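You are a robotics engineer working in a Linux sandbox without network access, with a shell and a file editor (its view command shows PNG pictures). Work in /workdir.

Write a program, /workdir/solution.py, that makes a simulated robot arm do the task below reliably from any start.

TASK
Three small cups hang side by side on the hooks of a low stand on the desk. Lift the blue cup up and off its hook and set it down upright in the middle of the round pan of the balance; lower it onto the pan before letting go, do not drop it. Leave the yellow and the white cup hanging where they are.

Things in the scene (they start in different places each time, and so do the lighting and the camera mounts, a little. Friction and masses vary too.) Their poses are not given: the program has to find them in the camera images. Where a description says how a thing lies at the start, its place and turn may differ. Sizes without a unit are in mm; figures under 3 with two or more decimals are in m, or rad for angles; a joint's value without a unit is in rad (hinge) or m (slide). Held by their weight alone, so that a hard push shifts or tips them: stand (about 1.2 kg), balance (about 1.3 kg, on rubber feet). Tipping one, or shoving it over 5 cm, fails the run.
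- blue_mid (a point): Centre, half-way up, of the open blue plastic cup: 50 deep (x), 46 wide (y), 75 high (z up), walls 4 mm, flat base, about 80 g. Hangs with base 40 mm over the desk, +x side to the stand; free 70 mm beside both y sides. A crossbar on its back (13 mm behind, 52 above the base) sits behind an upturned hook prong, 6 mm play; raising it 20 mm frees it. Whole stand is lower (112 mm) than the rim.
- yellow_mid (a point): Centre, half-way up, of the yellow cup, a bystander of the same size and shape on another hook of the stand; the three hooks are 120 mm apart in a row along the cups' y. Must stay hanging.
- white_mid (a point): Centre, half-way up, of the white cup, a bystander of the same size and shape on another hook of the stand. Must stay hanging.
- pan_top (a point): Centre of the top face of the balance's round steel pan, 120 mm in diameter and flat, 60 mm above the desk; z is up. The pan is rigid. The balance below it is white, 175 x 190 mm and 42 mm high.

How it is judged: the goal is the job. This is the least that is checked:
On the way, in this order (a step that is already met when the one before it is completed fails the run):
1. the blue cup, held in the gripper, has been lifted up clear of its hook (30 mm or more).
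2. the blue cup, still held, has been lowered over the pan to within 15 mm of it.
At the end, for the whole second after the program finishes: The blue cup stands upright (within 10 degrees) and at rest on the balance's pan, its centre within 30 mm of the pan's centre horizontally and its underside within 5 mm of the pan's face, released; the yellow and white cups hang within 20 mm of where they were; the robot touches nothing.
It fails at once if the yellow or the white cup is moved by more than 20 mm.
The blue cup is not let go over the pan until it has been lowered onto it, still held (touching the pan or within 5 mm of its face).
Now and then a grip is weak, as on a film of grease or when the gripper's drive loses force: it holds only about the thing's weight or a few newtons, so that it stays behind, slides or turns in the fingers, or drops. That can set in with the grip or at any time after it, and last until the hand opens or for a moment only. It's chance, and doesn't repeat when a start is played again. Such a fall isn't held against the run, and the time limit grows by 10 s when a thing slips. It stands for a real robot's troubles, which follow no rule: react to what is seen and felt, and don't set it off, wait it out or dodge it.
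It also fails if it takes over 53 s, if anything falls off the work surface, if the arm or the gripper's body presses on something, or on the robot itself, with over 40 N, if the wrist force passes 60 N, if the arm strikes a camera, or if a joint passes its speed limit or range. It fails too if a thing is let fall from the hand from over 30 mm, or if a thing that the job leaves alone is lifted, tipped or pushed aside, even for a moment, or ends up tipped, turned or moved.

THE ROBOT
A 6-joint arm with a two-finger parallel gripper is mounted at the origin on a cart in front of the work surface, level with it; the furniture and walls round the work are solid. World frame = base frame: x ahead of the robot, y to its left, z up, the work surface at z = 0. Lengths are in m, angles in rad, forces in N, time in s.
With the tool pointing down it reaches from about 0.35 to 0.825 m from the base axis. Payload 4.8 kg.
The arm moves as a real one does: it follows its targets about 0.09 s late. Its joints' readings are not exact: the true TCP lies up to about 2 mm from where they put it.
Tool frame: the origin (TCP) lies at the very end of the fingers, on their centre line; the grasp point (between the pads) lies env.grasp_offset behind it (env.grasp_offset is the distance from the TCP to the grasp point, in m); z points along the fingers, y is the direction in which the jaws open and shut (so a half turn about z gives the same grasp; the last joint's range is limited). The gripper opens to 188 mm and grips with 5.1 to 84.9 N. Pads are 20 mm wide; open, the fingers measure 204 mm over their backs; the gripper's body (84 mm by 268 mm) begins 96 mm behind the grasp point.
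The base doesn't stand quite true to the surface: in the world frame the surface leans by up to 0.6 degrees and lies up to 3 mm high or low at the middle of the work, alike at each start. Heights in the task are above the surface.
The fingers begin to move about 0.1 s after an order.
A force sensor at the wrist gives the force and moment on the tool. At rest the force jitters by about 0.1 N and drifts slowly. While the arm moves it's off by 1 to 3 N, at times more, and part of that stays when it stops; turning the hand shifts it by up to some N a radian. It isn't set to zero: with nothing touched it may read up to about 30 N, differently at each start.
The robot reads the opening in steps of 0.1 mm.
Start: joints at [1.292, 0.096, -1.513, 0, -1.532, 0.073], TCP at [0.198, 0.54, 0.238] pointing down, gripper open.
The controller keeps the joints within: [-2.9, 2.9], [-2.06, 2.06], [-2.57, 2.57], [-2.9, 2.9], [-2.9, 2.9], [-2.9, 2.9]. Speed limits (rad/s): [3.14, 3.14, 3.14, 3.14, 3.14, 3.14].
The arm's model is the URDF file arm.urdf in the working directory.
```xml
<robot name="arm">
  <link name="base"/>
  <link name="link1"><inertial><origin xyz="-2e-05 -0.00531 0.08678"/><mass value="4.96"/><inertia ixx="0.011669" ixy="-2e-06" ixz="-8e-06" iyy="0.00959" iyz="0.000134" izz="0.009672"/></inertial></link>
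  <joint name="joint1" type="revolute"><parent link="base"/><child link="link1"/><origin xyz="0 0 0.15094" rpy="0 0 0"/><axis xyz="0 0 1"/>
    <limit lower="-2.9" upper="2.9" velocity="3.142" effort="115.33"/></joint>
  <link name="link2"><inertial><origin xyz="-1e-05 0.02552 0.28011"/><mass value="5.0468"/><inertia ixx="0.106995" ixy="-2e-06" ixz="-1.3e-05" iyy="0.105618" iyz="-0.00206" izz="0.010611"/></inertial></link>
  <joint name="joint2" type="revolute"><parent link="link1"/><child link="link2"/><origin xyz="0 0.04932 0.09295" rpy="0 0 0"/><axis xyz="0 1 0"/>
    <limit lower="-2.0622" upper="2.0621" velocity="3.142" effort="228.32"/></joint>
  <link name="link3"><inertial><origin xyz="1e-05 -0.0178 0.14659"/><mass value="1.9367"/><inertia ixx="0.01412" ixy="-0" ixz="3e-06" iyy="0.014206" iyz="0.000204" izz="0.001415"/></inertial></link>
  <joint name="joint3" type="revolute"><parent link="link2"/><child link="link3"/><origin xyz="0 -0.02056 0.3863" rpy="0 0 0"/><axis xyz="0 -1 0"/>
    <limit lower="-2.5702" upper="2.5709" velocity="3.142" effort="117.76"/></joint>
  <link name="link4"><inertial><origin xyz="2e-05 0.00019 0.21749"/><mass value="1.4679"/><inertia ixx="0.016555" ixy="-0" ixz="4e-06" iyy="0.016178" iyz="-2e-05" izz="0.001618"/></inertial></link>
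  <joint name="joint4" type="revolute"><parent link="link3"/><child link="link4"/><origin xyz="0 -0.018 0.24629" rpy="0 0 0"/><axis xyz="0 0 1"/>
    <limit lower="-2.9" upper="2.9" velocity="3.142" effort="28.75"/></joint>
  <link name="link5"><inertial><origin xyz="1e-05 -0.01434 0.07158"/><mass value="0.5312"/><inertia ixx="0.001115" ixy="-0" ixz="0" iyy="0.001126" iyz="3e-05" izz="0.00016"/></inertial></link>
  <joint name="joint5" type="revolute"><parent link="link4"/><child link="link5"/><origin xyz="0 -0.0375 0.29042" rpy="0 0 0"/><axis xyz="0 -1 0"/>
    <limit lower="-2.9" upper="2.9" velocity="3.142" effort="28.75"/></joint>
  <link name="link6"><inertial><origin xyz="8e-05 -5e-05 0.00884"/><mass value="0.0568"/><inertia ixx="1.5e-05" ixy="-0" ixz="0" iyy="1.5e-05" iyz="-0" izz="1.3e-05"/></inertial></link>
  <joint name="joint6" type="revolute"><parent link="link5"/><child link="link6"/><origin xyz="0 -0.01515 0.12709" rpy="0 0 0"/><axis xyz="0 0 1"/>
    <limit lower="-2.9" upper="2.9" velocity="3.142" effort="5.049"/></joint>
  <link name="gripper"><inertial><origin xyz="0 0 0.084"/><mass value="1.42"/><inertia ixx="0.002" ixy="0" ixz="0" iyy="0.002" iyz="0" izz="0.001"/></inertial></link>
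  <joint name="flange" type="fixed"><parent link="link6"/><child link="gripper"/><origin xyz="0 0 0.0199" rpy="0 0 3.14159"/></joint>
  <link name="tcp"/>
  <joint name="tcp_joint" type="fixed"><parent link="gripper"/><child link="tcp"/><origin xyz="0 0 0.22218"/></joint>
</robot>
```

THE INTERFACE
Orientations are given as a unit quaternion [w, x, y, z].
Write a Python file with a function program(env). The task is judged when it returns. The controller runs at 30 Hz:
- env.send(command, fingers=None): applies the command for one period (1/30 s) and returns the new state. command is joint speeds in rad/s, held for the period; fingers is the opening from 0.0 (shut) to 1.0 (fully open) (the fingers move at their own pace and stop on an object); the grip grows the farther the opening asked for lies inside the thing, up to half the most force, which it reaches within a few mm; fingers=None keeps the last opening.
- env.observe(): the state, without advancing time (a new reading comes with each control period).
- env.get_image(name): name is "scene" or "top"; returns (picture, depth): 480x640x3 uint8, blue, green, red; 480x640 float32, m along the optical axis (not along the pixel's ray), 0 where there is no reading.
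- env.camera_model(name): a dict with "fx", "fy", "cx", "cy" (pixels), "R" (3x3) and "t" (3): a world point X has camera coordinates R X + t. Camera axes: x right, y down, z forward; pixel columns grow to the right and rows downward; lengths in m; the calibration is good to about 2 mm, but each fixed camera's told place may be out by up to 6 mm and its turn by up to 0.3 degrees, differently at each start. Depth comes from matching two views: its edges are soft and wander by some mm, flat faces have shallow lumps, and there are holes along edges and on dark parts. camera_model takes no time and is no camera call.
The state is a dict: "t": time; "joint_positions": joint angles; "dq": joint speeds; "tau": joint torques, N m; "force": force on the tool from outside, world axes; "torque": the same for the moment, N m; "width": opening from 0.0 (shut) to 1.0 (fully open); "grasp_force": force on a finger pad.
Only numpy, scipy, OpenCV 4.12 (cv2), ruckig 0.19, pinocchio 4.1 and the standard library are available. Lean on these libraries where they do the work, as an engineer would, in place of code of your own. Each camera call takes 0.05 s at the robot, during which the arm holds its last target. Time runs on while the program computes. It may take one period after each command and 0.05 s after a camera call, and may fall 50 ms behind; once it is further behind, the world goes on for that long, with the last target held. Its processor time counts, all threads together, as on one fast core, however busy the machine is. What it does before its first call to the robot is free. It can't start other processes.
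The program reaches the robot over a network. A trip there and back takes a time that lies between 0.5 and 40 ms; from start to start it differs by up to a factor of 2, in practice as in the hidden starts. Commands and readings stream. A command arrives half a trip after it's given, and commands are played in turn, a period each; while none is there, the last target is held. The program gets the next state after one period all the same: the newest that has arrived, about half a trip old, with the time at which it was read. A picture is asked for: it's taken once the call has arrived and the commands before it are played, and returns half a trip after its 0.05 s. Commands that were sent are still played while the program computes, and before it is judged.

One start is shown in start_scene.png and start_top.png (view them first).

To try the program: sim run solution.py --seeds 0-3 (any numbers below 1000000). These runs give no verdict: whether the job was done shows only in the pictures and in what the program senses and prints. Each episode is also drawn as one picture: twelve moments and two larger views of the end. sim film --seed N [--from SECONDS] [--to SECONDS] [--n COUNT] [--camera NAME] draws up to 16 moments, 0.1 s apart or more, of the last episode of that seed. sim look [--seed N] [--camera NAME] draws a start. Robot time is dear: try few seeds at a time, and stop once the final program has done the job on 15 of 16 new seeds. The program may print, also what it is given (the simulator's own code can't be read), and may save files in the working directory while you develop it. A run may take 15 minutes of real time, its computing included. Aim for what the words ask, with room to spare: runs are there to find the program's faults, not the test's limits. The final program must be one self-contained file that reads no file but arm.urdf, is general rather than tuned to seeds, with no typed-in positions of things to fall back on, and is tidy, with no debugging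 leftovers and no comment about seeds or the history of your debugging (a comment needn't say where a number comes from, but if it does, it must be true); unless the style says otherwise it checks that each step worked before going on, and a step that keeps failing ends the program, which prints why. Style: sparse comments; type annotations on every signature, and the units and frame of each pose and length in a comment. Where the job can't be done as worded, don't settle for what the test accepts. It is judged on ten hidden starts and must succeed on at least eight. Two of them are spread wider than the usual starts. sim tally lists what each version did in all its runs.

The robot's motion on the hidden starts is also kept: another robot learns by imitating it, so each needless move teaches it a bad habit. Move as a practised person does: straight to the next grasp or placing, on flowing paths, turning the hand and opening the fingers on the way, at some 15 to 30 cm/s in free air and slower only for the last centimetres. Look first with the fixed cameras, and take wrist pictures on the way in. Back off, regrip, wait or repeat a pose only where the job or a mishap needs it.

View /workdir/start_scene.png

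View /workdir/start_top.png

```bash
cd /workdir; ls -la; cat arm.urdf | head -60; sim --help; sim run --help; sim look --help; nproc
```

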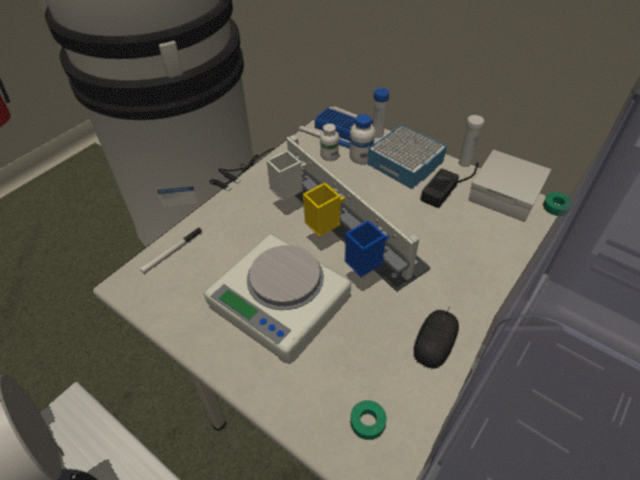

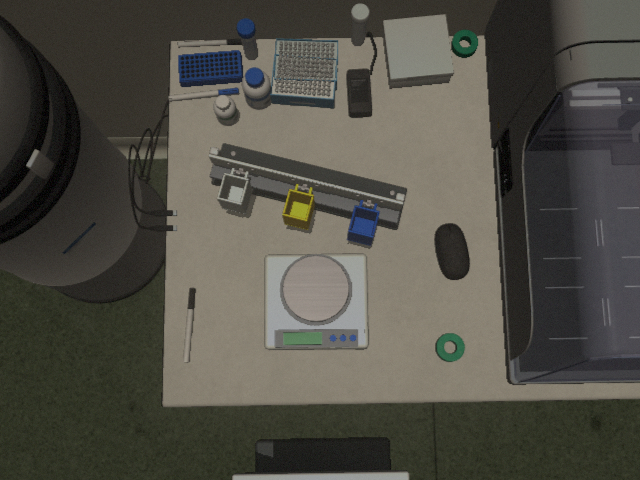

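```text
total 940
drwxr-xr-x  3 agent agent   4096 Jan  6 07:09 .
drwxr-xr-x 23 root  root    4096 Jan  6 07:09 ..
-rw-r--r--  1 agent agent   3037 Jan  1  1970 arm.urdf
drwxr-xr-x  2 agent agent   4096 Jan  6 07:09 pics
-rw-r--r--  1 agent agent 466396 Jan  1  1970 start_scene.png
-rw-r--r--  1 agent agent 475448 Jan  1  1970 start_top.png
<robot name="arm">
  <link name="base"/>
  <link name="link1"><inertial><origin xyz="-2e-05 -0.00531 0.08678"/><mass value="4.96"/><inertia ixx="0.011669" ixy="-2e-06" ixz="-8e-06" iyy="0.00959" iyz="0.000134" izz="0.009672"/></inertial></link>
  <joint name="joint1" type="revolute"><parent link="base"/><child link="link1"/><origin xyz="0 0 0.15094" rpy="0 0 0"/><axis xyz="0 0 1"/>
    <limit lower="-2.9" upper="2.9" velocity="3.142" effort="115.33"/></joint>
  <link name="link2"><inertial><origin xyz="-1e-05 0.02552 0.28011"/><mass value="5.0468"/><inertia ixx="0.106995" ixy="-2e-06" ixz="-1.3e-05" iyy="0.105618" iyz="-0.00206" izz="0.010611"/></inertial></link>
  <joint name="joint2" type="revolute"><parent link="link1"/><child link="link2"/><origin xyz="0 0.04932 0.09295" rpy="0 0 0"/><axis xyz="0 1 0"/>
    <limit lower="-2.0622" upper="2.0621" velocity="3.142" effort="228.32"/></joint>
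  <link name="link3"><inertial><origin xyz="1e-05 -0.0178 0.14659"/><mass value="1.9367"/><inertia ixx="0.01412" ixy="-0" ixz="3e-06" iyy="0.014206" iyz="0.000204" izz="0.001415"/></inertial></link>
  <joint name="joint3" type="revolute"><parent link="link2"/><child link="link3"/><origin xyz="0 -0.02056 0.3863" rpy="0 0 0"/><axis xyz="0 -1 0"/>
    <limit lower="-2.5702" upper="2.5709" velocity="3.142" effort="117.76"/></joint>
  <link name="link4"><inertial><origin xyz="2e-05 0.00019 0.21749"/><mass value="1.4679"/><inertia ixx="0.016555" ixy="-0" ixz="4e-06" iyy="0.016178" iyz="-2e-05" izz="0.001618"/></inertial></link>
  <joint name="joint4" type="revolute"><parent link="link3"/><child link="link4"/><origin xyz="0 -0.018 0.24629" rpy="0 0 0"/><axis xyz="0 0 1"/>
    <limit lower="-2.9" upper="2.9" velocity="3.142" effort="28.75"/></joint>
  <link name="link5"><inertial><origin xyz="1e-05 -0.01434 0.07158"/><mass value="0.5312"/><inertia ixx="0.001115" ixy="-0" ixz="0" iyy="0.001126" iyz="3e-05" izz="0.00016"/></inertial></link>
  <joint name="joint5" type="revolute"><parent link="link4"/><child link="link5"/><origin xyz="0 -0.0375 0.29042" rpy="0 0 0"/><axis xyz="0 -1 0"/>
    <limit lower="-2.9" upper="2.9" velocity="3.142" effort="28.75"/></joint>
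  <link name="link6"><inertial><origin xyz="8e-05 -5e-05 0.00884"/><mass value="0.0568"/><inertia ixx="1.5e-05" ixy="-0" ixz="0" iyy="1.5e-05" iyz="-0" izz="1.3e-05"/></inertial></link>
  <joint name="joint6" type="revolute"><parent link="link5"/><child link="link6"/><origin xyz="0 -0.01515 0.12709" rpy="0 0 0"/><axis xyz="0 0 1"/>
    <limit lower="-2.9" upper="2.9" velocity="3.142" effort="5.049"/></joint>
  <link name="gripper"><inertial><origin xyz="0 0 0.084"/><mass value="1.42"/><inertia ixx="0.002" ixy="0" ixz="0" iyy="0.002" iyz="0" izz="0.001"/></inertial></link>
  <joint name="flange" type="fixed"><parent link="link6"/><child link="gripper"/><origin xyz="0 0 0.0199" rpy="0 0 3.14159"/></joint>
  <link name="tcp"/>
  <joint name="tcp_joint" type="fixed"><parent link="gripper"/><child link="tcp"/><origin xyz="0 0 0.22218"/></joint>
</robot>usage: sim [-h] {run,look,film,tally} ...

positional arguments:
  {run,look,film,tally}

options:
  -h, --help            show this help message and exit
usage: sim run [-h] [--seeds SEEDS] [--film] program

positional arguments:
  program

options:
  -h, --help     show this help message and exit
  --seeds SEEDS
  --film
usage: sim look [-h] [--seed SEED] [--camera CAMERA]

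options:
  -h, --help       show this help message and exit
  --seed SEED
  --camera CAMERA
4
```

```bash
cd /workdir; mkdir -p dev; cat > dev/cap.py <<'E'
import numpy as np, pickle, time, os
def program(env):
    d={}
    s=env.observe(); print(s, env.grasp_offset)
    for n in ("scene","top"):
        d[n]=[env.get_image(n) for _ in range(2)]
        d[n+"_m"]=env.camera_model(n)
    print(d["top_m"],d["scene_m"], env.observe()["t"], [a for a in dir(env) if not a.startswith('_')])
    k=len([f for f in os.listdir("dev") if f.startswith("cap_")])
    pickle.dump(d,open(f"dev/cap_{time.time_ns()}.pkl","wb"))
E
sim run dev/cap.py --seeds 0-5; ls dev pics
```

```text
seed 0: ran (1.51 s)
  peaks (forces smoothed over 0.04 s; joint_speed as a share of its limit): {'wrist_N': 0.02, 'joint_speed': 0.0}
  printed:
    {'t': 0.0, 'joint_positions': array([ 1.29241742,  0.09646224, -1.51322737,  0.00458927, -1.52993197,
            0.07331656]), 'dq': array([ 0.00161622, -0.00125582, -0.00159716, -0.00034753, -0.00274204,
           -0.00011865]), 'tau': array([-1.18855587e-01, -3.43427547e+01,  2.58171673e+01, -1.22179464e+00,
            4.78405550e-02,  4.75600513e-03]), 'force': array([  5.72931541,  11.03750813, -18.489469  ]), 'torque': array([ 0.26702506, -0.34301347, -0.12118083]), 'grasp_force': 0.0, 'width': 1.000015943877551} 0.0115
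    {'fx': 752.114894257978, 'fy': 752.114894257978, 'cx': 324.7359838188904, 'cy': 249.66292859009735, 'R': array([[-0.00454886, -0.99998789,  0.00187706],
           [-0.98030032,  0.00408863, -0.19747041],
           [ 0.19746035, -0.00273835, -0.98030705]]), 't': array([-4.46841911e-04,  5.73289111e-01,  1.30548320e+00])} {'fx': 499.03788065034894, 'fy': 499.03788065034894, 'cx': 319.7746455797808, 'cy': 240.6553203349696, 'R': array([[ 0.59543014, -0.8029808 , -0.02616835],
           [-0.61413275, -0.43391154, -0.65921297],
           [ 0.51798061,  0.40858611, -0.75150082]]), 't': array([-0.34286985,  0.38246433,  0.64540422])} 0.2083 ['MotionError', 'camera_model', 'get_image', 'grasp_offset', 'observe', 'send']
seed 1: ran (1.51 s)
  peaks (forces smoothed over 0.04 s; joint_speed as a share of its limit): {'wrist_N': 0.02, 'joint_speed': 0.0}
  printed:
    {'t': 0.0, 'joint_positions': array([ 1.29242366,  0.09646795, -1.51323606,  0.00458306, -1.52993021,
            0.07333305]), 'dq': array([-8.57851036e-05, -5.60227951e-05, -1.23414811e-03,  5.74382355e-04,
            1.99410520e-03,  2.02888687e-03]), 'tau': array([-1.16283577e-01, -3.43583076e+01,  2.58230376e+01, -1.22003325e+00,
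            6.09469435e-02,  1.10567252e-02]), 'force': array([  1.65078564, -10.50400928,  -4.767264  ]), 'torque': array([-0.1093351 ,  0.04422764, -0.12334922]), 'grasp_force': 0.0, 'width': 1.000015943877551} 0.0115
    {'fx': 752.114894257978, 'fy': 752.114894257978, 'cx': 324.7359838188904, 'cy': 249.66292859009735, 'R': array([[-0.01899248, -0.9998105 ,  0.00427266],
           [-0.98466987,  0.01796341, -0.17350089],
           [ 0.17339126, -0.00750237, -0.98482444]]), 't': array([-0.01006808,  0.54038885,  1.31465927])} {'fx': 499.03788065034894, 'fy': 499.03788065034894, 'cx': 319.7746455797808, 'cy': 240.6553203349696, 'R': array([[ 0.60406006, -0.79691535, -0.00611349],
           [-0.59369903, -0.44487864, -0.6705255 ],
           [ 0.5316323 ,  0.40866725, -0.74186129]]), 't': array([-0.35122306,  0.40397728,  0.62276628])} 0.2083 ['MotionError', 'camera_model', 'get_image', 'grasp_offset', 'observe', 'send']
seed 2: ran (1.51 s)
  peaks (forces smoothed over 0.04 s; joint_speed as a share of its limit): {'wrist_N': 0.02, 'joint_speed': 0.0}
  printed:
    {'t': 0.0, 'joint_positions': array([ 1.29243204,  0.09646816, -1.51323205,  0.00458868, -1.52993699,
            0.07333805]), 'dq': array([-0.00039271, -0.0015927 ,  0.00243273,  0.00156484,  0.00080152,
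           -0.00192842]), 'tau': array([-1.18812979e-01, -3.43687624e+01,  2.58167038e+01, -1.22203108e+00,
            4.89167654e-02, -8.53181278e-03]), 'force': array([ -0.42813576,  -4.01778414, -15.86227399]), 'torque': array([ 0.13798653,  0.21734009, -0.0576107 ]), 'grasp_force': 0.0, 'width': 1.000015943877551} 0.0115
    {'fx': 752.114894257978, 'fy': 752.114894257978, 'cx': 324.7359838188904, 'cy': 249.66292859009735, 'R': array([[-0.02895337, -0.99955199, -0.00758446],
           [-0.98086643,  0.02987184, -0.1923765 ],
           [ 0.19251687,  0.00186939, -0.98129188]]), 't': array([0.00175625, 0.55805012, 1.3350704 ])} {'fx': 499.03788065034894, 'fy': 499.03788065034894, 'cx': 319.7746455797808, 'cy': 240.6553203349696, 'R': array([[ 0.60707408, -0.79464349, -0.00166825],
           [-0.5981154 , -0.45555071, -0.65934174],
           [ 0.52318165,  0.40126708, -0.75184153]]), 't': array([-0.35623535,  0.37559641,  0.65138953])} 0.2083 ['MotionError', 'camera_model', 'get_image', 'grasp_offset', 'observe', 'send']
seed 3: ran (1.51 s)
  peaks (forces smoothed over 0.04 s; joint_speed as a share of its limit): {'wrist_N': 0.02, 'joint_speed': 0.0}
  printed:
    {'t': 0.0, 'joint_positions': array([ 1.292426  ,  0.09646704, -1.51323828,  0.00458798, -1.52992183,
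            0.07332976]), 'dq': array([-0.00079804,  0.00073985,  0.00113694,  0.00205477, -0.00117604,
           -0.00135043]), 'tau': array([-1.28739889e-01, -3.43863276e+01,  2.58140318e+01, -1.20872468e+00,
            5.45136458e-02, -1.68911035e-03]), 'force': array([ 5.20418033, -0.02274899,  0.482443  ]), 'torque': array([-0.00315234, -0.06747946, -0.03217755]), 'grasp_force': 0.0, 'width': 1.000015943877551} 0.0115
    {'fx': 752.114894257978, 'fy': 752.114894257978, 'cx': 324.7359838188904, 'cy': 249.66292859009735, 'R': array([[-0.01231785, -0.99991521, -0.00422502],
           [-0.98353598,  0.01287771, -0.18025301],
           [ 0.18029214,  0.00193513, -0.9836112 ]]), 't': array([-0.00810771,  0.55538904,  1.3340808 ])} {'fx': 499.03788065034894, 'fy': 499.03788065034894, 'cx': 319.7746455797808, 'cy': 240.6553203349696, 'R': array([[ 0.64551457, -0.76357688,  0.01616436],
           [-0.56211043, -0.48931373, -0.66678628],
           [ 0.51705203,  0.4213341 , -0.74507367]]), 't': array([-0.35895554,  0.37876974,  0.64776484])} 0.2083 ['MotionError', 'camera_model', 'get_image', 'grasp_offset', 'observe', 'send']
seed 4: ran (1.51 s)
  peaks (forces smoothed over 0.04 s; joint_speed as a share of its limit): {'wrist_N': 0.02, 'joint_speed': 0.0}
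  printed:
    {'t': 0.0, 'joint_positions': array([ 1.29242512,  0.09646821, -1.51323381,  0.00459297, -1.52992891,
            0.07332934]), 'dq': array([ 1.16460749e-04,  9.29297360e-05,  1.67526706e-04, -4.21802363e-04,
           -1.82580254e-03,  4.66808352e-04]), 'tau': array([-1.20881421e-01, -3.43779650e+01,  2.58139787e+01, -1.21732763e+00,
            3.83097001e-02, -6.47861101e-03]), 'force': array([-12.9499647 ,  -1.08145006,  -3.91812345]), 'torque': array([ 0.01087074,  0.40486478, -0.13482028]), 'grasp_force': 0.0, 'width': 1.000015943877551} 0.0115
    {'fx': 752.114894257978, 'fy': 752.114894257978, 'cx': 324.7359838188904, 'cy': 249.66292859009735, 'R': array([[-0.07346065, -0.99728714, -0.00468002],
           [-0.97722391,  0.072918  , -0.19928974],
           [ 0.19909035, -0.01006653, -0.97992944]]), 't': array([0.01729629, 0.57605018, 1.29623062])} {'fx': 499.03788065034894, 'fy': 499.03788065034894, 'cx': 319.7746455797808, 'cy': 240.6553203349696, 'R': array([[ 5.96088241e-01, -8.02918928e-01,  6.94003523e-05],
           [-6.15360420e-01, -4.56900036e-01, -6.42319166e-01],
           [ 5.15761925e-01,  3.82836195e-01, -7.66437267e-01]]), 't': array([-0.35105686,  0.39451665,  0.65104455])} 0.2083 ['MotionError', 'camera_model', 'get_image', 'grasp_offset', 'observe', 'send']
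seed 5: ran (1.51 s)
  peaks (forces smoothed over 0.04 s; joint_speed as a share of its limit): {'wrist_N': 0.02, 'joint_speed': 0.0}
  printed:
    {'t': 0.0, 'joint_positions': array([ 1.29242647,  0.0964616 , -1.51323543,  0.00457847, -1.52992773,
            0.07332151]), 'dq': array([ 1.05424789e-03,  2.10764675e-03, -3.32328100e-04, -1.51992449e-03,
            6.87363612e-05, -1.57350985e-04]), 'tau': array([-1.19708239e-01, -3.43997029e+01,  2.58020990e+01, -1.21186098e+00,
            3.51263814e-02,  5.53360411e-03]), 'force': array([  2.53645944, -12.98621579,  -2.53532764]), 'torque': array([-0.77973063, -0.25901024,  0.53828209]), 'grasp_force': 0.0, 'width': 1.000015943877551} 0.0115
    {'fx': 752.114894257978, 'fy': 752.114894257978, 'cx': 324.7359838188904, 'cy': 249.66292859009735, 'R': array([[-0.03703761, -0.99931088, -0.00244743],
           [-0.97819291,  0.03675556, -0.20442029],
           [ 0.20436937, -0.00517718, -0.97888015]]), 't': array([0.00237263, 0.56433097, 1.32792907])} {'fx': 499.03788065034894, 'fy': 499.03788065034894, 'cx': 319.7746455797808, 'cy': 240.6553203349696, 'R': array([[ 0.58171399, -0.81330882, -0.01173011],
           [-0.59632465, -0.41662107, -0.68616602],
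           [ 0.55317786,  0.40614733, -0.7273504 ]]), 't': array([-0.33730853,  0.42314698,  0.60904141])} 0.2083 ['MotionError', 'camera_model', 'get_image', 'grasp_offset', 'observe', 'send']
6 run
dev:
cap.py
cap_1799219476099400709.pkl
cap_1799219476131638953.pkl
cap_1799219476309748316.pkl
cap_1799219476418759589.pkl
cap_1799219485561260590.pkl
cap_1799219485728049761.pkl

pics:
```

```bash
cd /workdir; cat > dev/view.py <<'E'
import pickle,glob,cv2,numpy as np
fs=sorted(glob.glob('dev/cap_*.pkl'))
for n in('top','scene'):
    ims=[pickle.load(open(f,'rb'))[n][0][0] for f in fs[:6]]
    cv2.imwrite(f'dev/{n}.png',np.vstack([np.hstack(ims[:3]),np.hstack(ims[3:])]))
def cloud(dep,m):
    v,u=np.indices(dep.shape)
    P=np.stack([(u-m['cx'])/m['fx']*dep,(v-m['cy'])/m['fy']*dep,dep],-1)
    return (P-m['t'])@m['R']
d=pickle.load(open(fs[0],'rb'))
rows=[]
for n,(a,b,c,e) in(('top',(130,370,170,490)),('scene',(120,360,170,490))):
    im,dep=d[n][0]; P=cloud(dep,d[n+'_m'])
    h=cv2.applyColorMap(np.clip((P[...,2]+.01)/.14*255,0,255).astype('u1'),cv2.COLORMAP_TURBO);h[dep==0]=0
    rows.append(cv2.resize(np.hstack([im[a:b,c:e],h[a:b,c:e]]),None,fx=3,fy=3,interpolation=cv2.INTER_NEAREST))
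    print(n,-d[n+'_m']['R'].T@d[n+'_m']['t'], np.median(np.abs(dep-d[n][1][1])[dep>0]))
cv2.imwrite('dev/z.png',np.vstack(rows))
E
python3 dev/view.py
```

View /workdir/dev/top.png

View /workdir/dev/scene.png

View /workdir/dev/z.png

```text
top [3.04212304e-01 7.84068028e-04 1.39298286e+00] 0.003707528
scene [ 0.10473204 -0.37306543  0.72817491] 0.0018199086
```

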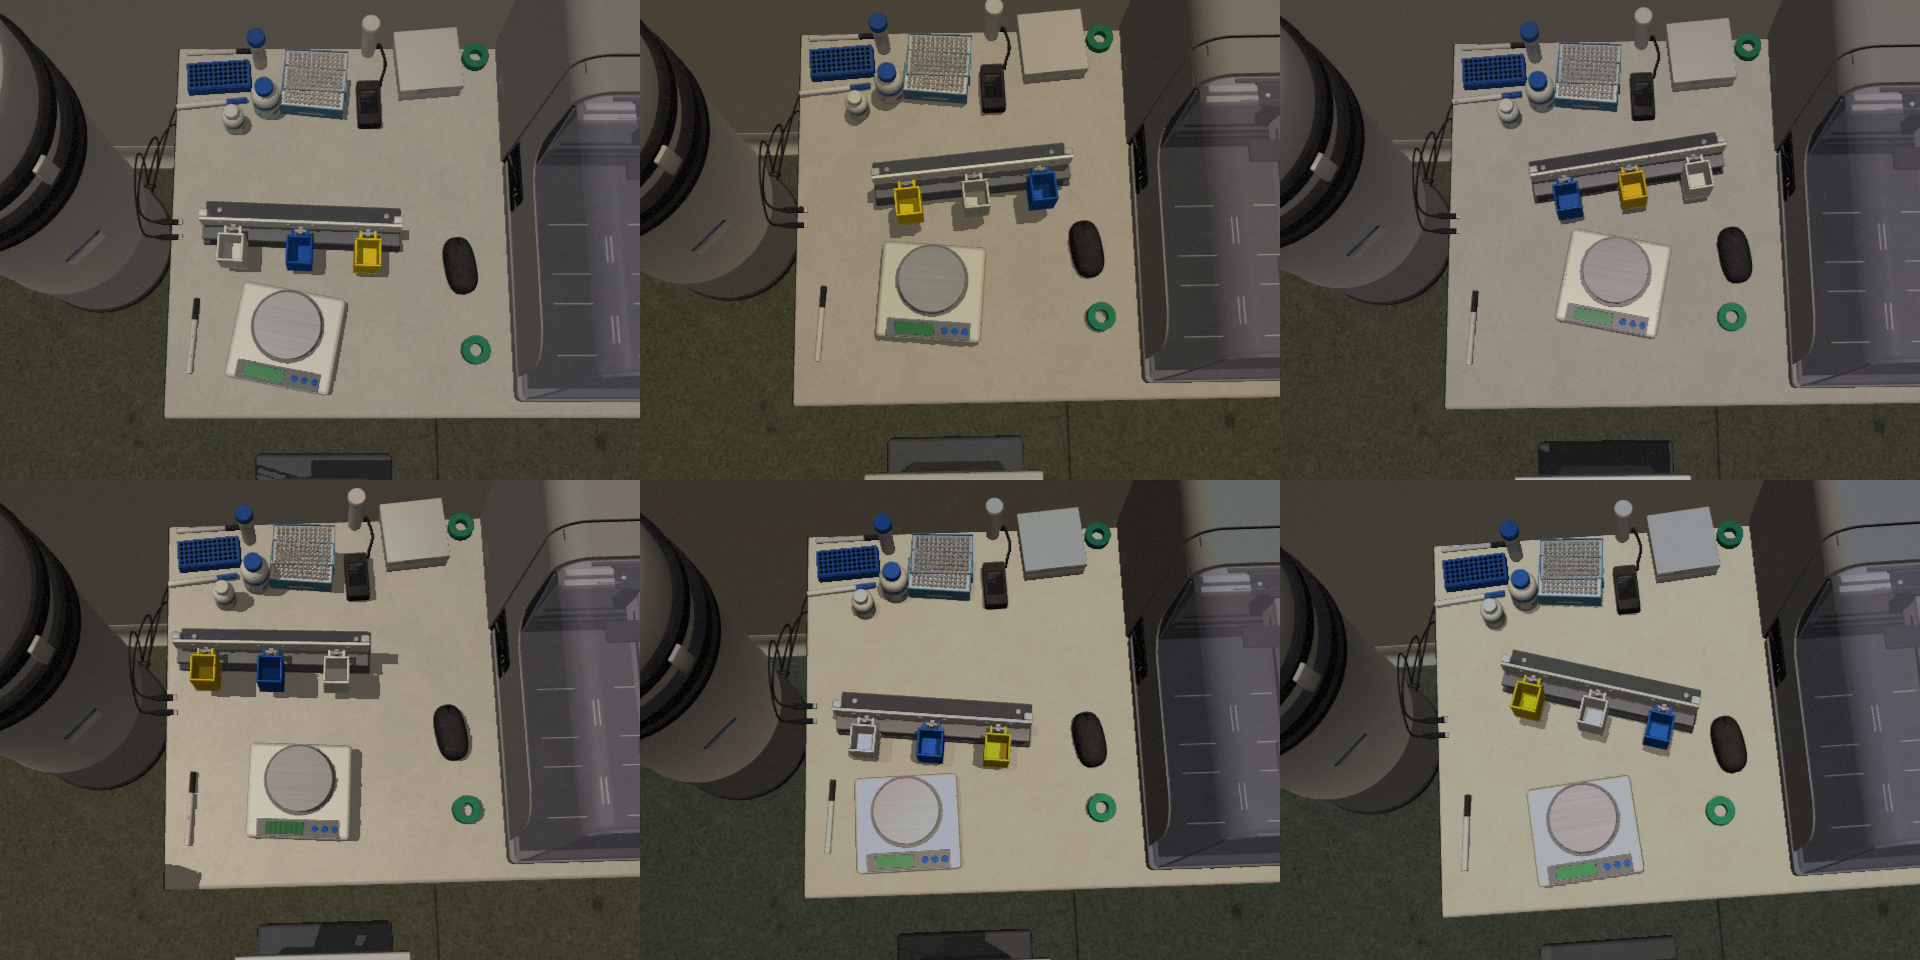

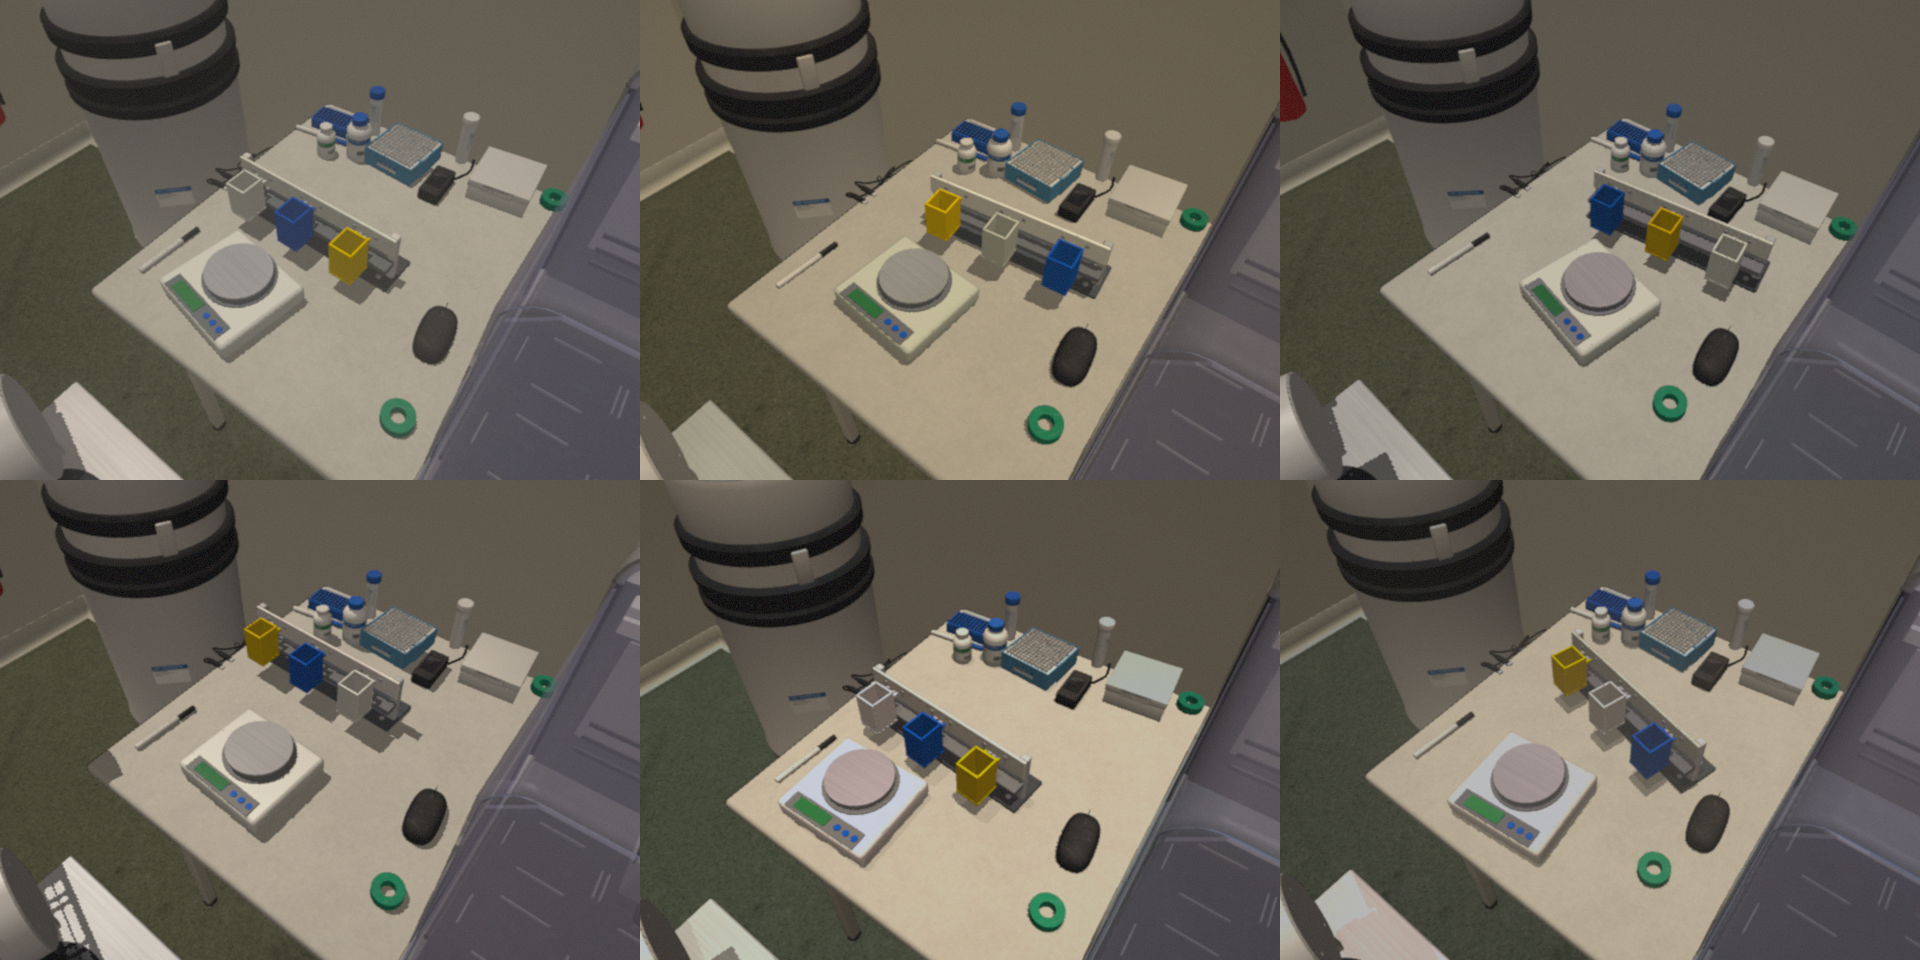

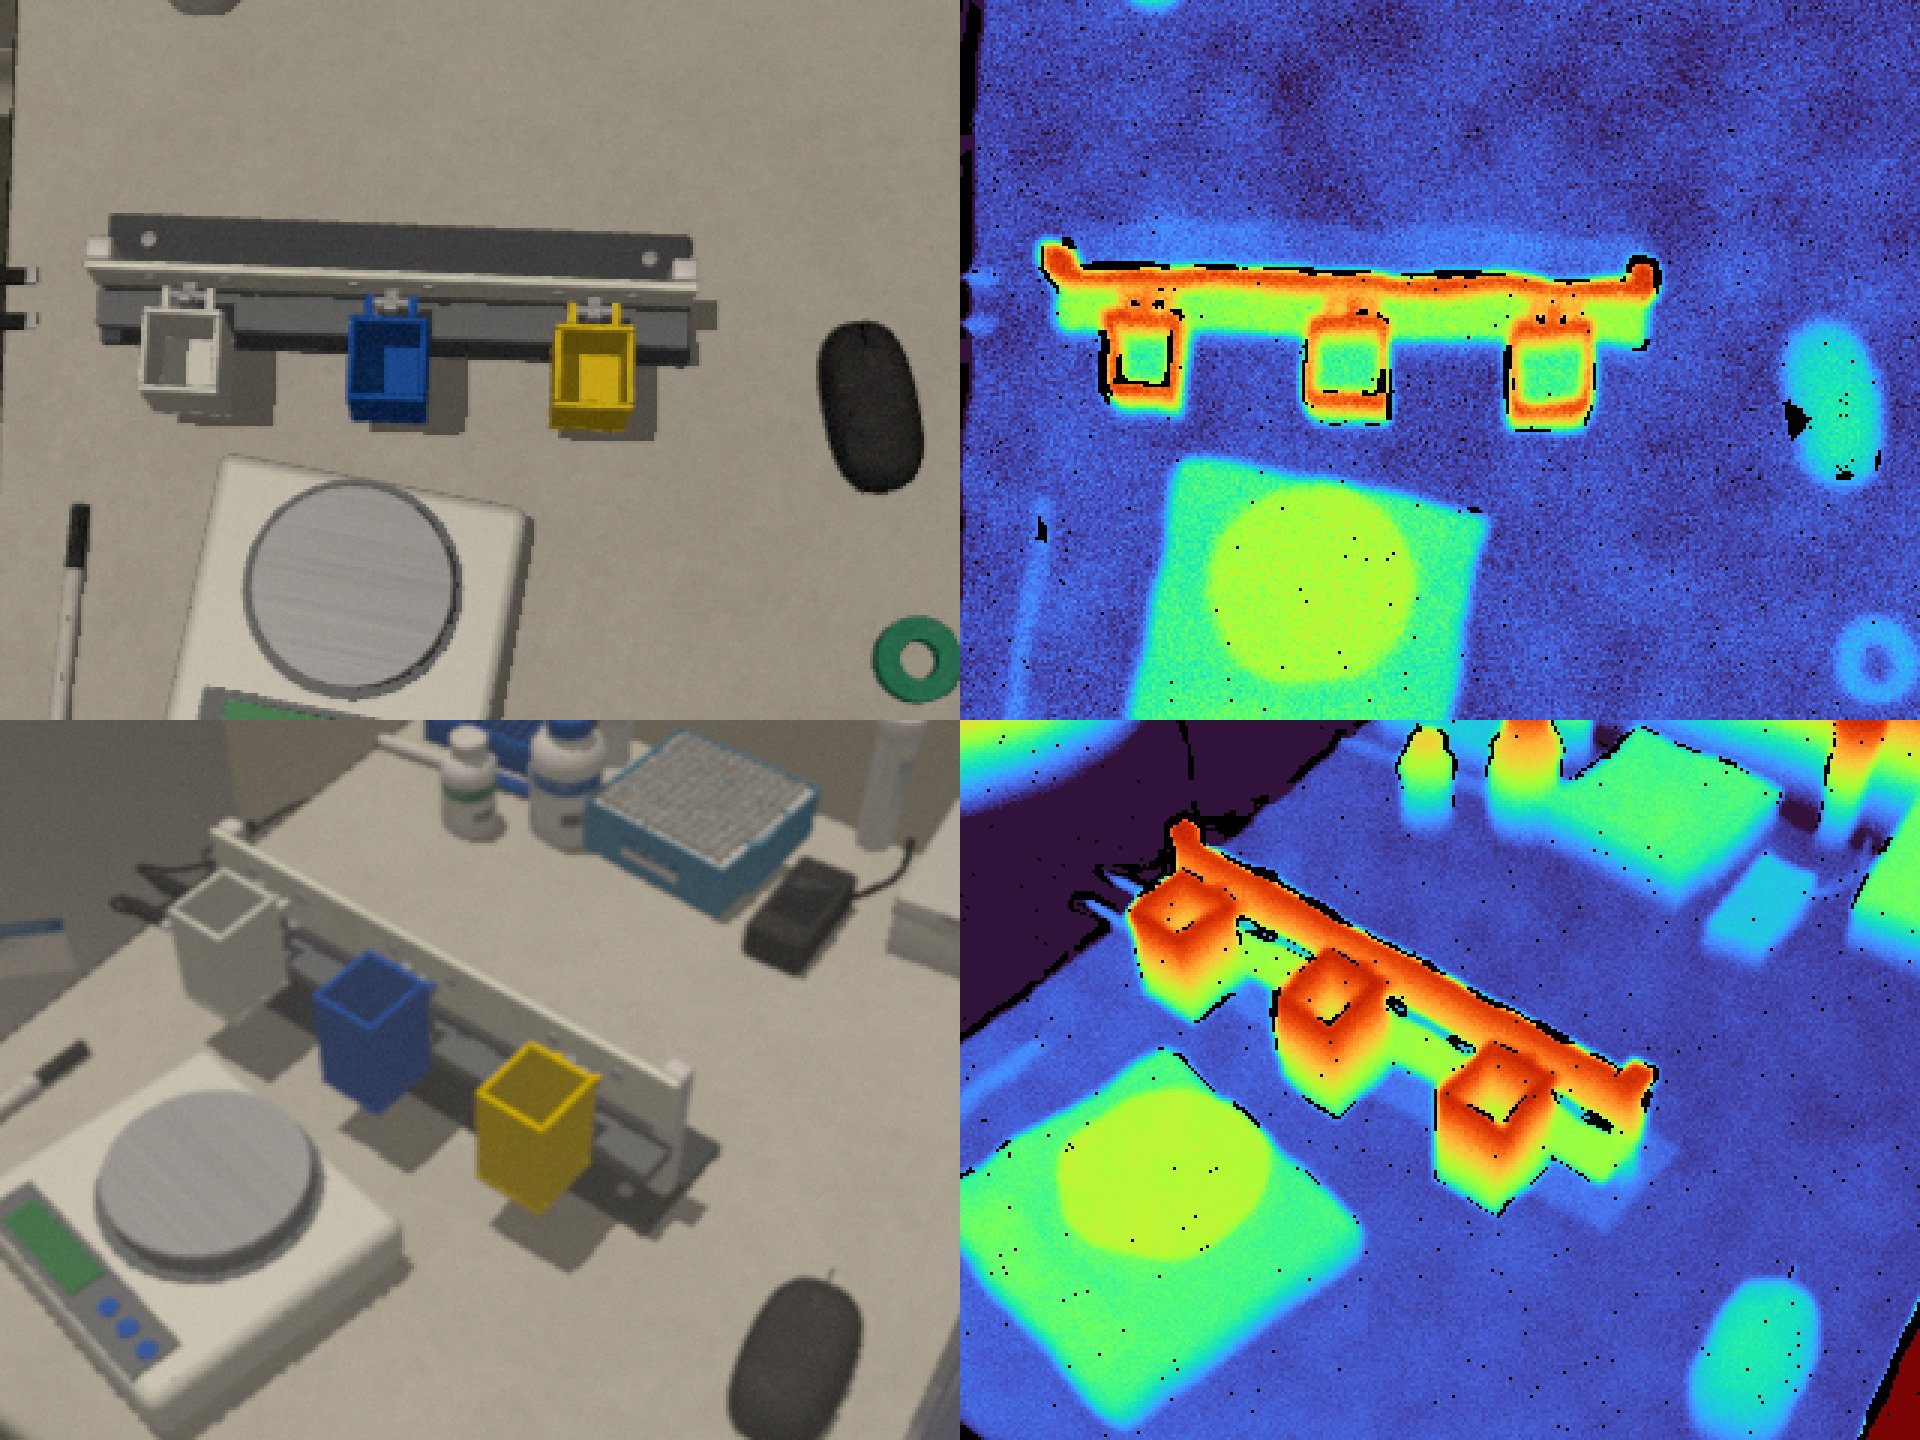

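```bash
cd /workdir; cat > dev/v2.py <<'E'
import pickle,glob,cv2,numpy as np
fs=sorted(glob.glob('dev/cap_*.pkl'))
def cloud(dep,m):
    v,u=np.indices(dep.shape)
    P=np.stack([(u-m['cx'])/m['fx']*dep,(v-m['cy'])/m['fy']*dep,dep],-1)
    return (P-m['t'])@m['R']
d=pickle.load(open(fs[0],'rb'))
H=np.full((280,320),-.1)
for n in('top','scene'):
    im,dep=d[n][0];P=cloud(dep,d[n+'_m'])[dep>0]
    i=((1.3-P[:,0])/.005).astype(int);j=((.9-P[:,1])/.005).astype(int);k=(i>=0)&(i<280)&(j>=0)&(j<320)
    np.maximum.at(H,(i[k],j[k]),P[k,2])
h=cv2.resize(cv2.applyColorMap(np.clip((H+.05)/.65*255,0,255).astype('u1'),cv2.COLORMAP_TURBO),None,fx=3,fy=3,interpolation=0)
for x in np.arange(0,1.3,.1): cv2.putText(h,f'{x:.1f}-',(0,int((1.3-x)*600)+4),0,.4,(255,255,255))
for y in np.arange(-.6,.9,.1): cv2.putText(h,f'|{y:.1f}',(int((.9-y)*600),15),0,.4,(255,255,255))
cv2.imwrite('dev/h.png',h)
for x in(.4,.5,.6,.7,.8): 
    r=H[int((1.3-x)/.005)]
    print(x,[(round(.9-j*.005,2),round(float(r[j]),2)) for j in list(range(76,124,6))+list(range(236,270,4))])
for f in fs:
  d=pickle.load(open(f,'rb'))
  for n in('top','scene'):
    im,dep=d[n][0];P=cloud(dep,d[n+'_m']);hsv=cv2.cvtColor(im,cv2.COLOR_BGR2HSV)
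    k=(dep>0)&(abs(P[...,2])<.015)&(P[...,0]>.35)&(P[...,0]<.85)&(abs(P[...,1])<.27)
    Q=P[k]
    for _ in range(3):
        A=np.c_[Q[:,0]-.55,Q[:,1],np.ones(len(Q))];c=np.linalg.lstsq(A,Q[:,2],rcond=None)[0];Q=Q[abs(A@c-Q[:,2])<.006]
    out=[]
    for lo,hi in(((100,110,25),(125,255,255)),((17,150,50),(35,255,255))):
        m=cv2.inRange(hsv,lo,hi);N,L,S,C=cv2.connectedComponentsWithStats(m)
        for i in range(1,N):
            q=P[(L==i)&(dep>0)]
            if len(q)>250 and .05<np.median(q[:,2])<.12 and np.median(q[:,0])<.8: out.append((len(q),np.round(np.median(q,0),3),np.percentile(hsv[L==i],[5,50,95],axis=0).T.astype(int).tolist()))
    print(n,np.round(c*[57.3,57.3,1000],2),*out,sep='\n    ')
E
python3 dev/v2.py
```

View /workdir/dev/h.png

```text
0.4 [(0.52, -0.1), (0.49, -0.1), (0.46, -0.1), (0.43, -0.1), (0.4, -0.1), (0.37, -0.1), (0.34, -0.1), (0.31, -0.02), (-0.28, 0.02), (-0.3, 0.02), (-0.32, 0.01), (-0.34, 0.43), (-0.36, 0.46), (-0.38, 0.47), (-0.4, 0.46), (-0.42, -0.1), (-0.44, -0.1)]
0.5 [(0.52, -0.1), (0.49, -0.1), (0.46, -0.1), (0.43, -0.1), (0.4, -0.1), (0.37, -0.1), (0.34, -0.1), (0.31, -0.1), (-0.28, 0.02), (-0.3, 0.01), (-0.32, 0.02), (-0.34, 0.43), (-0.36, 0.46), (-0.38, 0.46), (-0.4, 0.46), (-0.42, -0.1), (-0.44, -0.1)]
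0.6 [(0.52, 0.27), (0.49, -0.1), (0.46, -0.1), (0.43, -0.1), (0.4, -0.1), (0.37, -0.1), (0.34, -0.1), (0.31, -0.02), (-0.28, 0.01), (-0.3, 0.0), (-0.32, 0.01), (-0.34, 0.41), (-0.36, 0.46), (-0.38, 0.46), (-0.4, 0.46), (-0.42, -0.1), (-0.44, -0.1)]
0.7 [(0.52, -0.1), (0.49, -0.1), (0.46, 0.31), (0.43, -0.1), (0.4, -0.1), (0.37, -0.1), (0.34, -0.1), (0.31, -0.1), (-0.28, 0.01), (-0.3, 0.01), (-0.32, 0.0), (-0.34, 0.42), (-0.36, 0.45), (-0.38, 0.46), (-0.4, 0.46), (-0.42, -0.1), (-0.44, -0.1)]
0.8 [(0.52, -0.1), (0.49, -0.1), (0.46, 0.38), (0.43, 0.17), (0.4, -0.1), (0.37, -0.1), (0.34, -0.1), (0.31, -0.1), (-0.28, 0.01), (-0.3, 0.0), (-0.32, 0.0), (-0.34, 0.44), (-0.36, 0.46), (-0.38, 0.46), (-0.4, 0.47), (-0.42, 0.46), (-0.44, -0.1)]
top
    [-0.37  0.14  1.66]
    (945, array([0.572, 0.044, 0.072]), [[107, 108, 110], [174, 209, 244], [62, 78, 140]])
    (981, array([ 0.565, -0.079,  0.073]), [[23, 24, 25], [197, 227, 250], [91, 119, 198]])
scene
    [-0.53  0.28  2.98]
    (1412, array([0.55 , 0.031, 0.095]), [[110, 111, 113], [112, 122, 157], [86, 90, 133]])
    (1621, array([ 0.544, -0.083,  0.092]), [[23, 24, 25], [174, 192, 242], [115, 119, 183]])
top
    [-0.3   0.14 -3.16]
    (1065, array([ 0.647, -0.161,  0.079]), [[105, 108, 110], [171, 210, 255], [52, 61, 139]])
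    (971, array([0.628, 0.081, 0.071]), [[23, 24, 26], [201, 233, 255], [86, 118, 194]])
scene
    [-0.24  0.2  -1.49]
    (1476, array([ 0.631, -0.169,  0.086]), [[105, 107, 109], [152, 199, 225], [84, 88, 138]])
    (1409, array([0.616, 0.064, 0.086]), [[23, 23, 24], [215, 236, 243], [124, 133, 195]])
top
    [-0.34 -0.37 -3.57]
    (854, array([0.654, 0.053, 0.07 ]), [[107, 109, 111], [161, 199, 250], [53, 82, 140]])
    (866, array([ 0.671, -0.066,  0.074]), [[22, 23, 24], [192, 220, 252], [76, 104, 196]])
scene
    [-0.1  -0.23 -2.66]
    (1288, array([0.631, 0.051, 0.087]), [[106, 108, 111], [141, 196, 224], [67, 74, 120]])
    (1352, array([ 0.647, -0.064,  0.086]), [[22, 23, 24], [200, 230, 241], [93, 102, 168]])
top
    [-0.16  0.13  2.83]
    (954, array([0.671, 0.083, 0.079]), [[107, 109, 113], [165, 211, 255], [43, 59, 136]])
    (1081, array([0.674, 0.204, 0.084]), [[22, 23, 25], [194, 233, 255], [60, 72, 183]])
scene
    [-0.24  0.24  0.37]
    (1297, array([0.642, 0.076, 0.09 ]), [[107, 109, 112], [148, 196, 224], [71, 76, 127]])
    (1205, array([0.65 , 0.19 , 0.089]), [[23, 23, 24], [201, 230, 241], [97, 103, 164]])
top
    [-0.57 -0.06 -5.07]
    (891, array([0.541, 0.045, 0.068]), [[107, 109, 112], [170, 202, 255], [42, 94, 160]])
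    (897, array([ 0.528, -0.075,  0.064]), [[21, 26, 31], [188, 217, 255], [61, 136, 171]])
scene
    [-0.37 -0.1   0.34]
    (1603, array([0.531, 0.036, 0.09 ]), [[106, 108, 111], [157, 202, 225], [67, 75, 150]])
    (1775, array([ 0.52 , -0.078,  0.088]), [[22, 23, 27], [214, 230, 241], [92, 101, 183]])
top
    [-0.37 -0.01 -8.32]
    (903, array([ 0.575, -0.123,  0.063]), [[106, 108, 110], [173, 206, 255], [49, 104, 164]])
    (1065, array([0.643, 0.11 , 0.067]), [[22, 24, 31], [196, 230, 255], [63, 88, 174]])
scene
    [-0.41 -0.06  0.25]
    (524, array([ 0.574, -0.126,  0.106]), [[109, 110, 112], [110, 131, 173], [74, 94, 144]])
    (1289, array([0.633, 0.098, 0.09 ]), [[21, 22, 27], [165, 183, 240], [100, 104, 163]])
```

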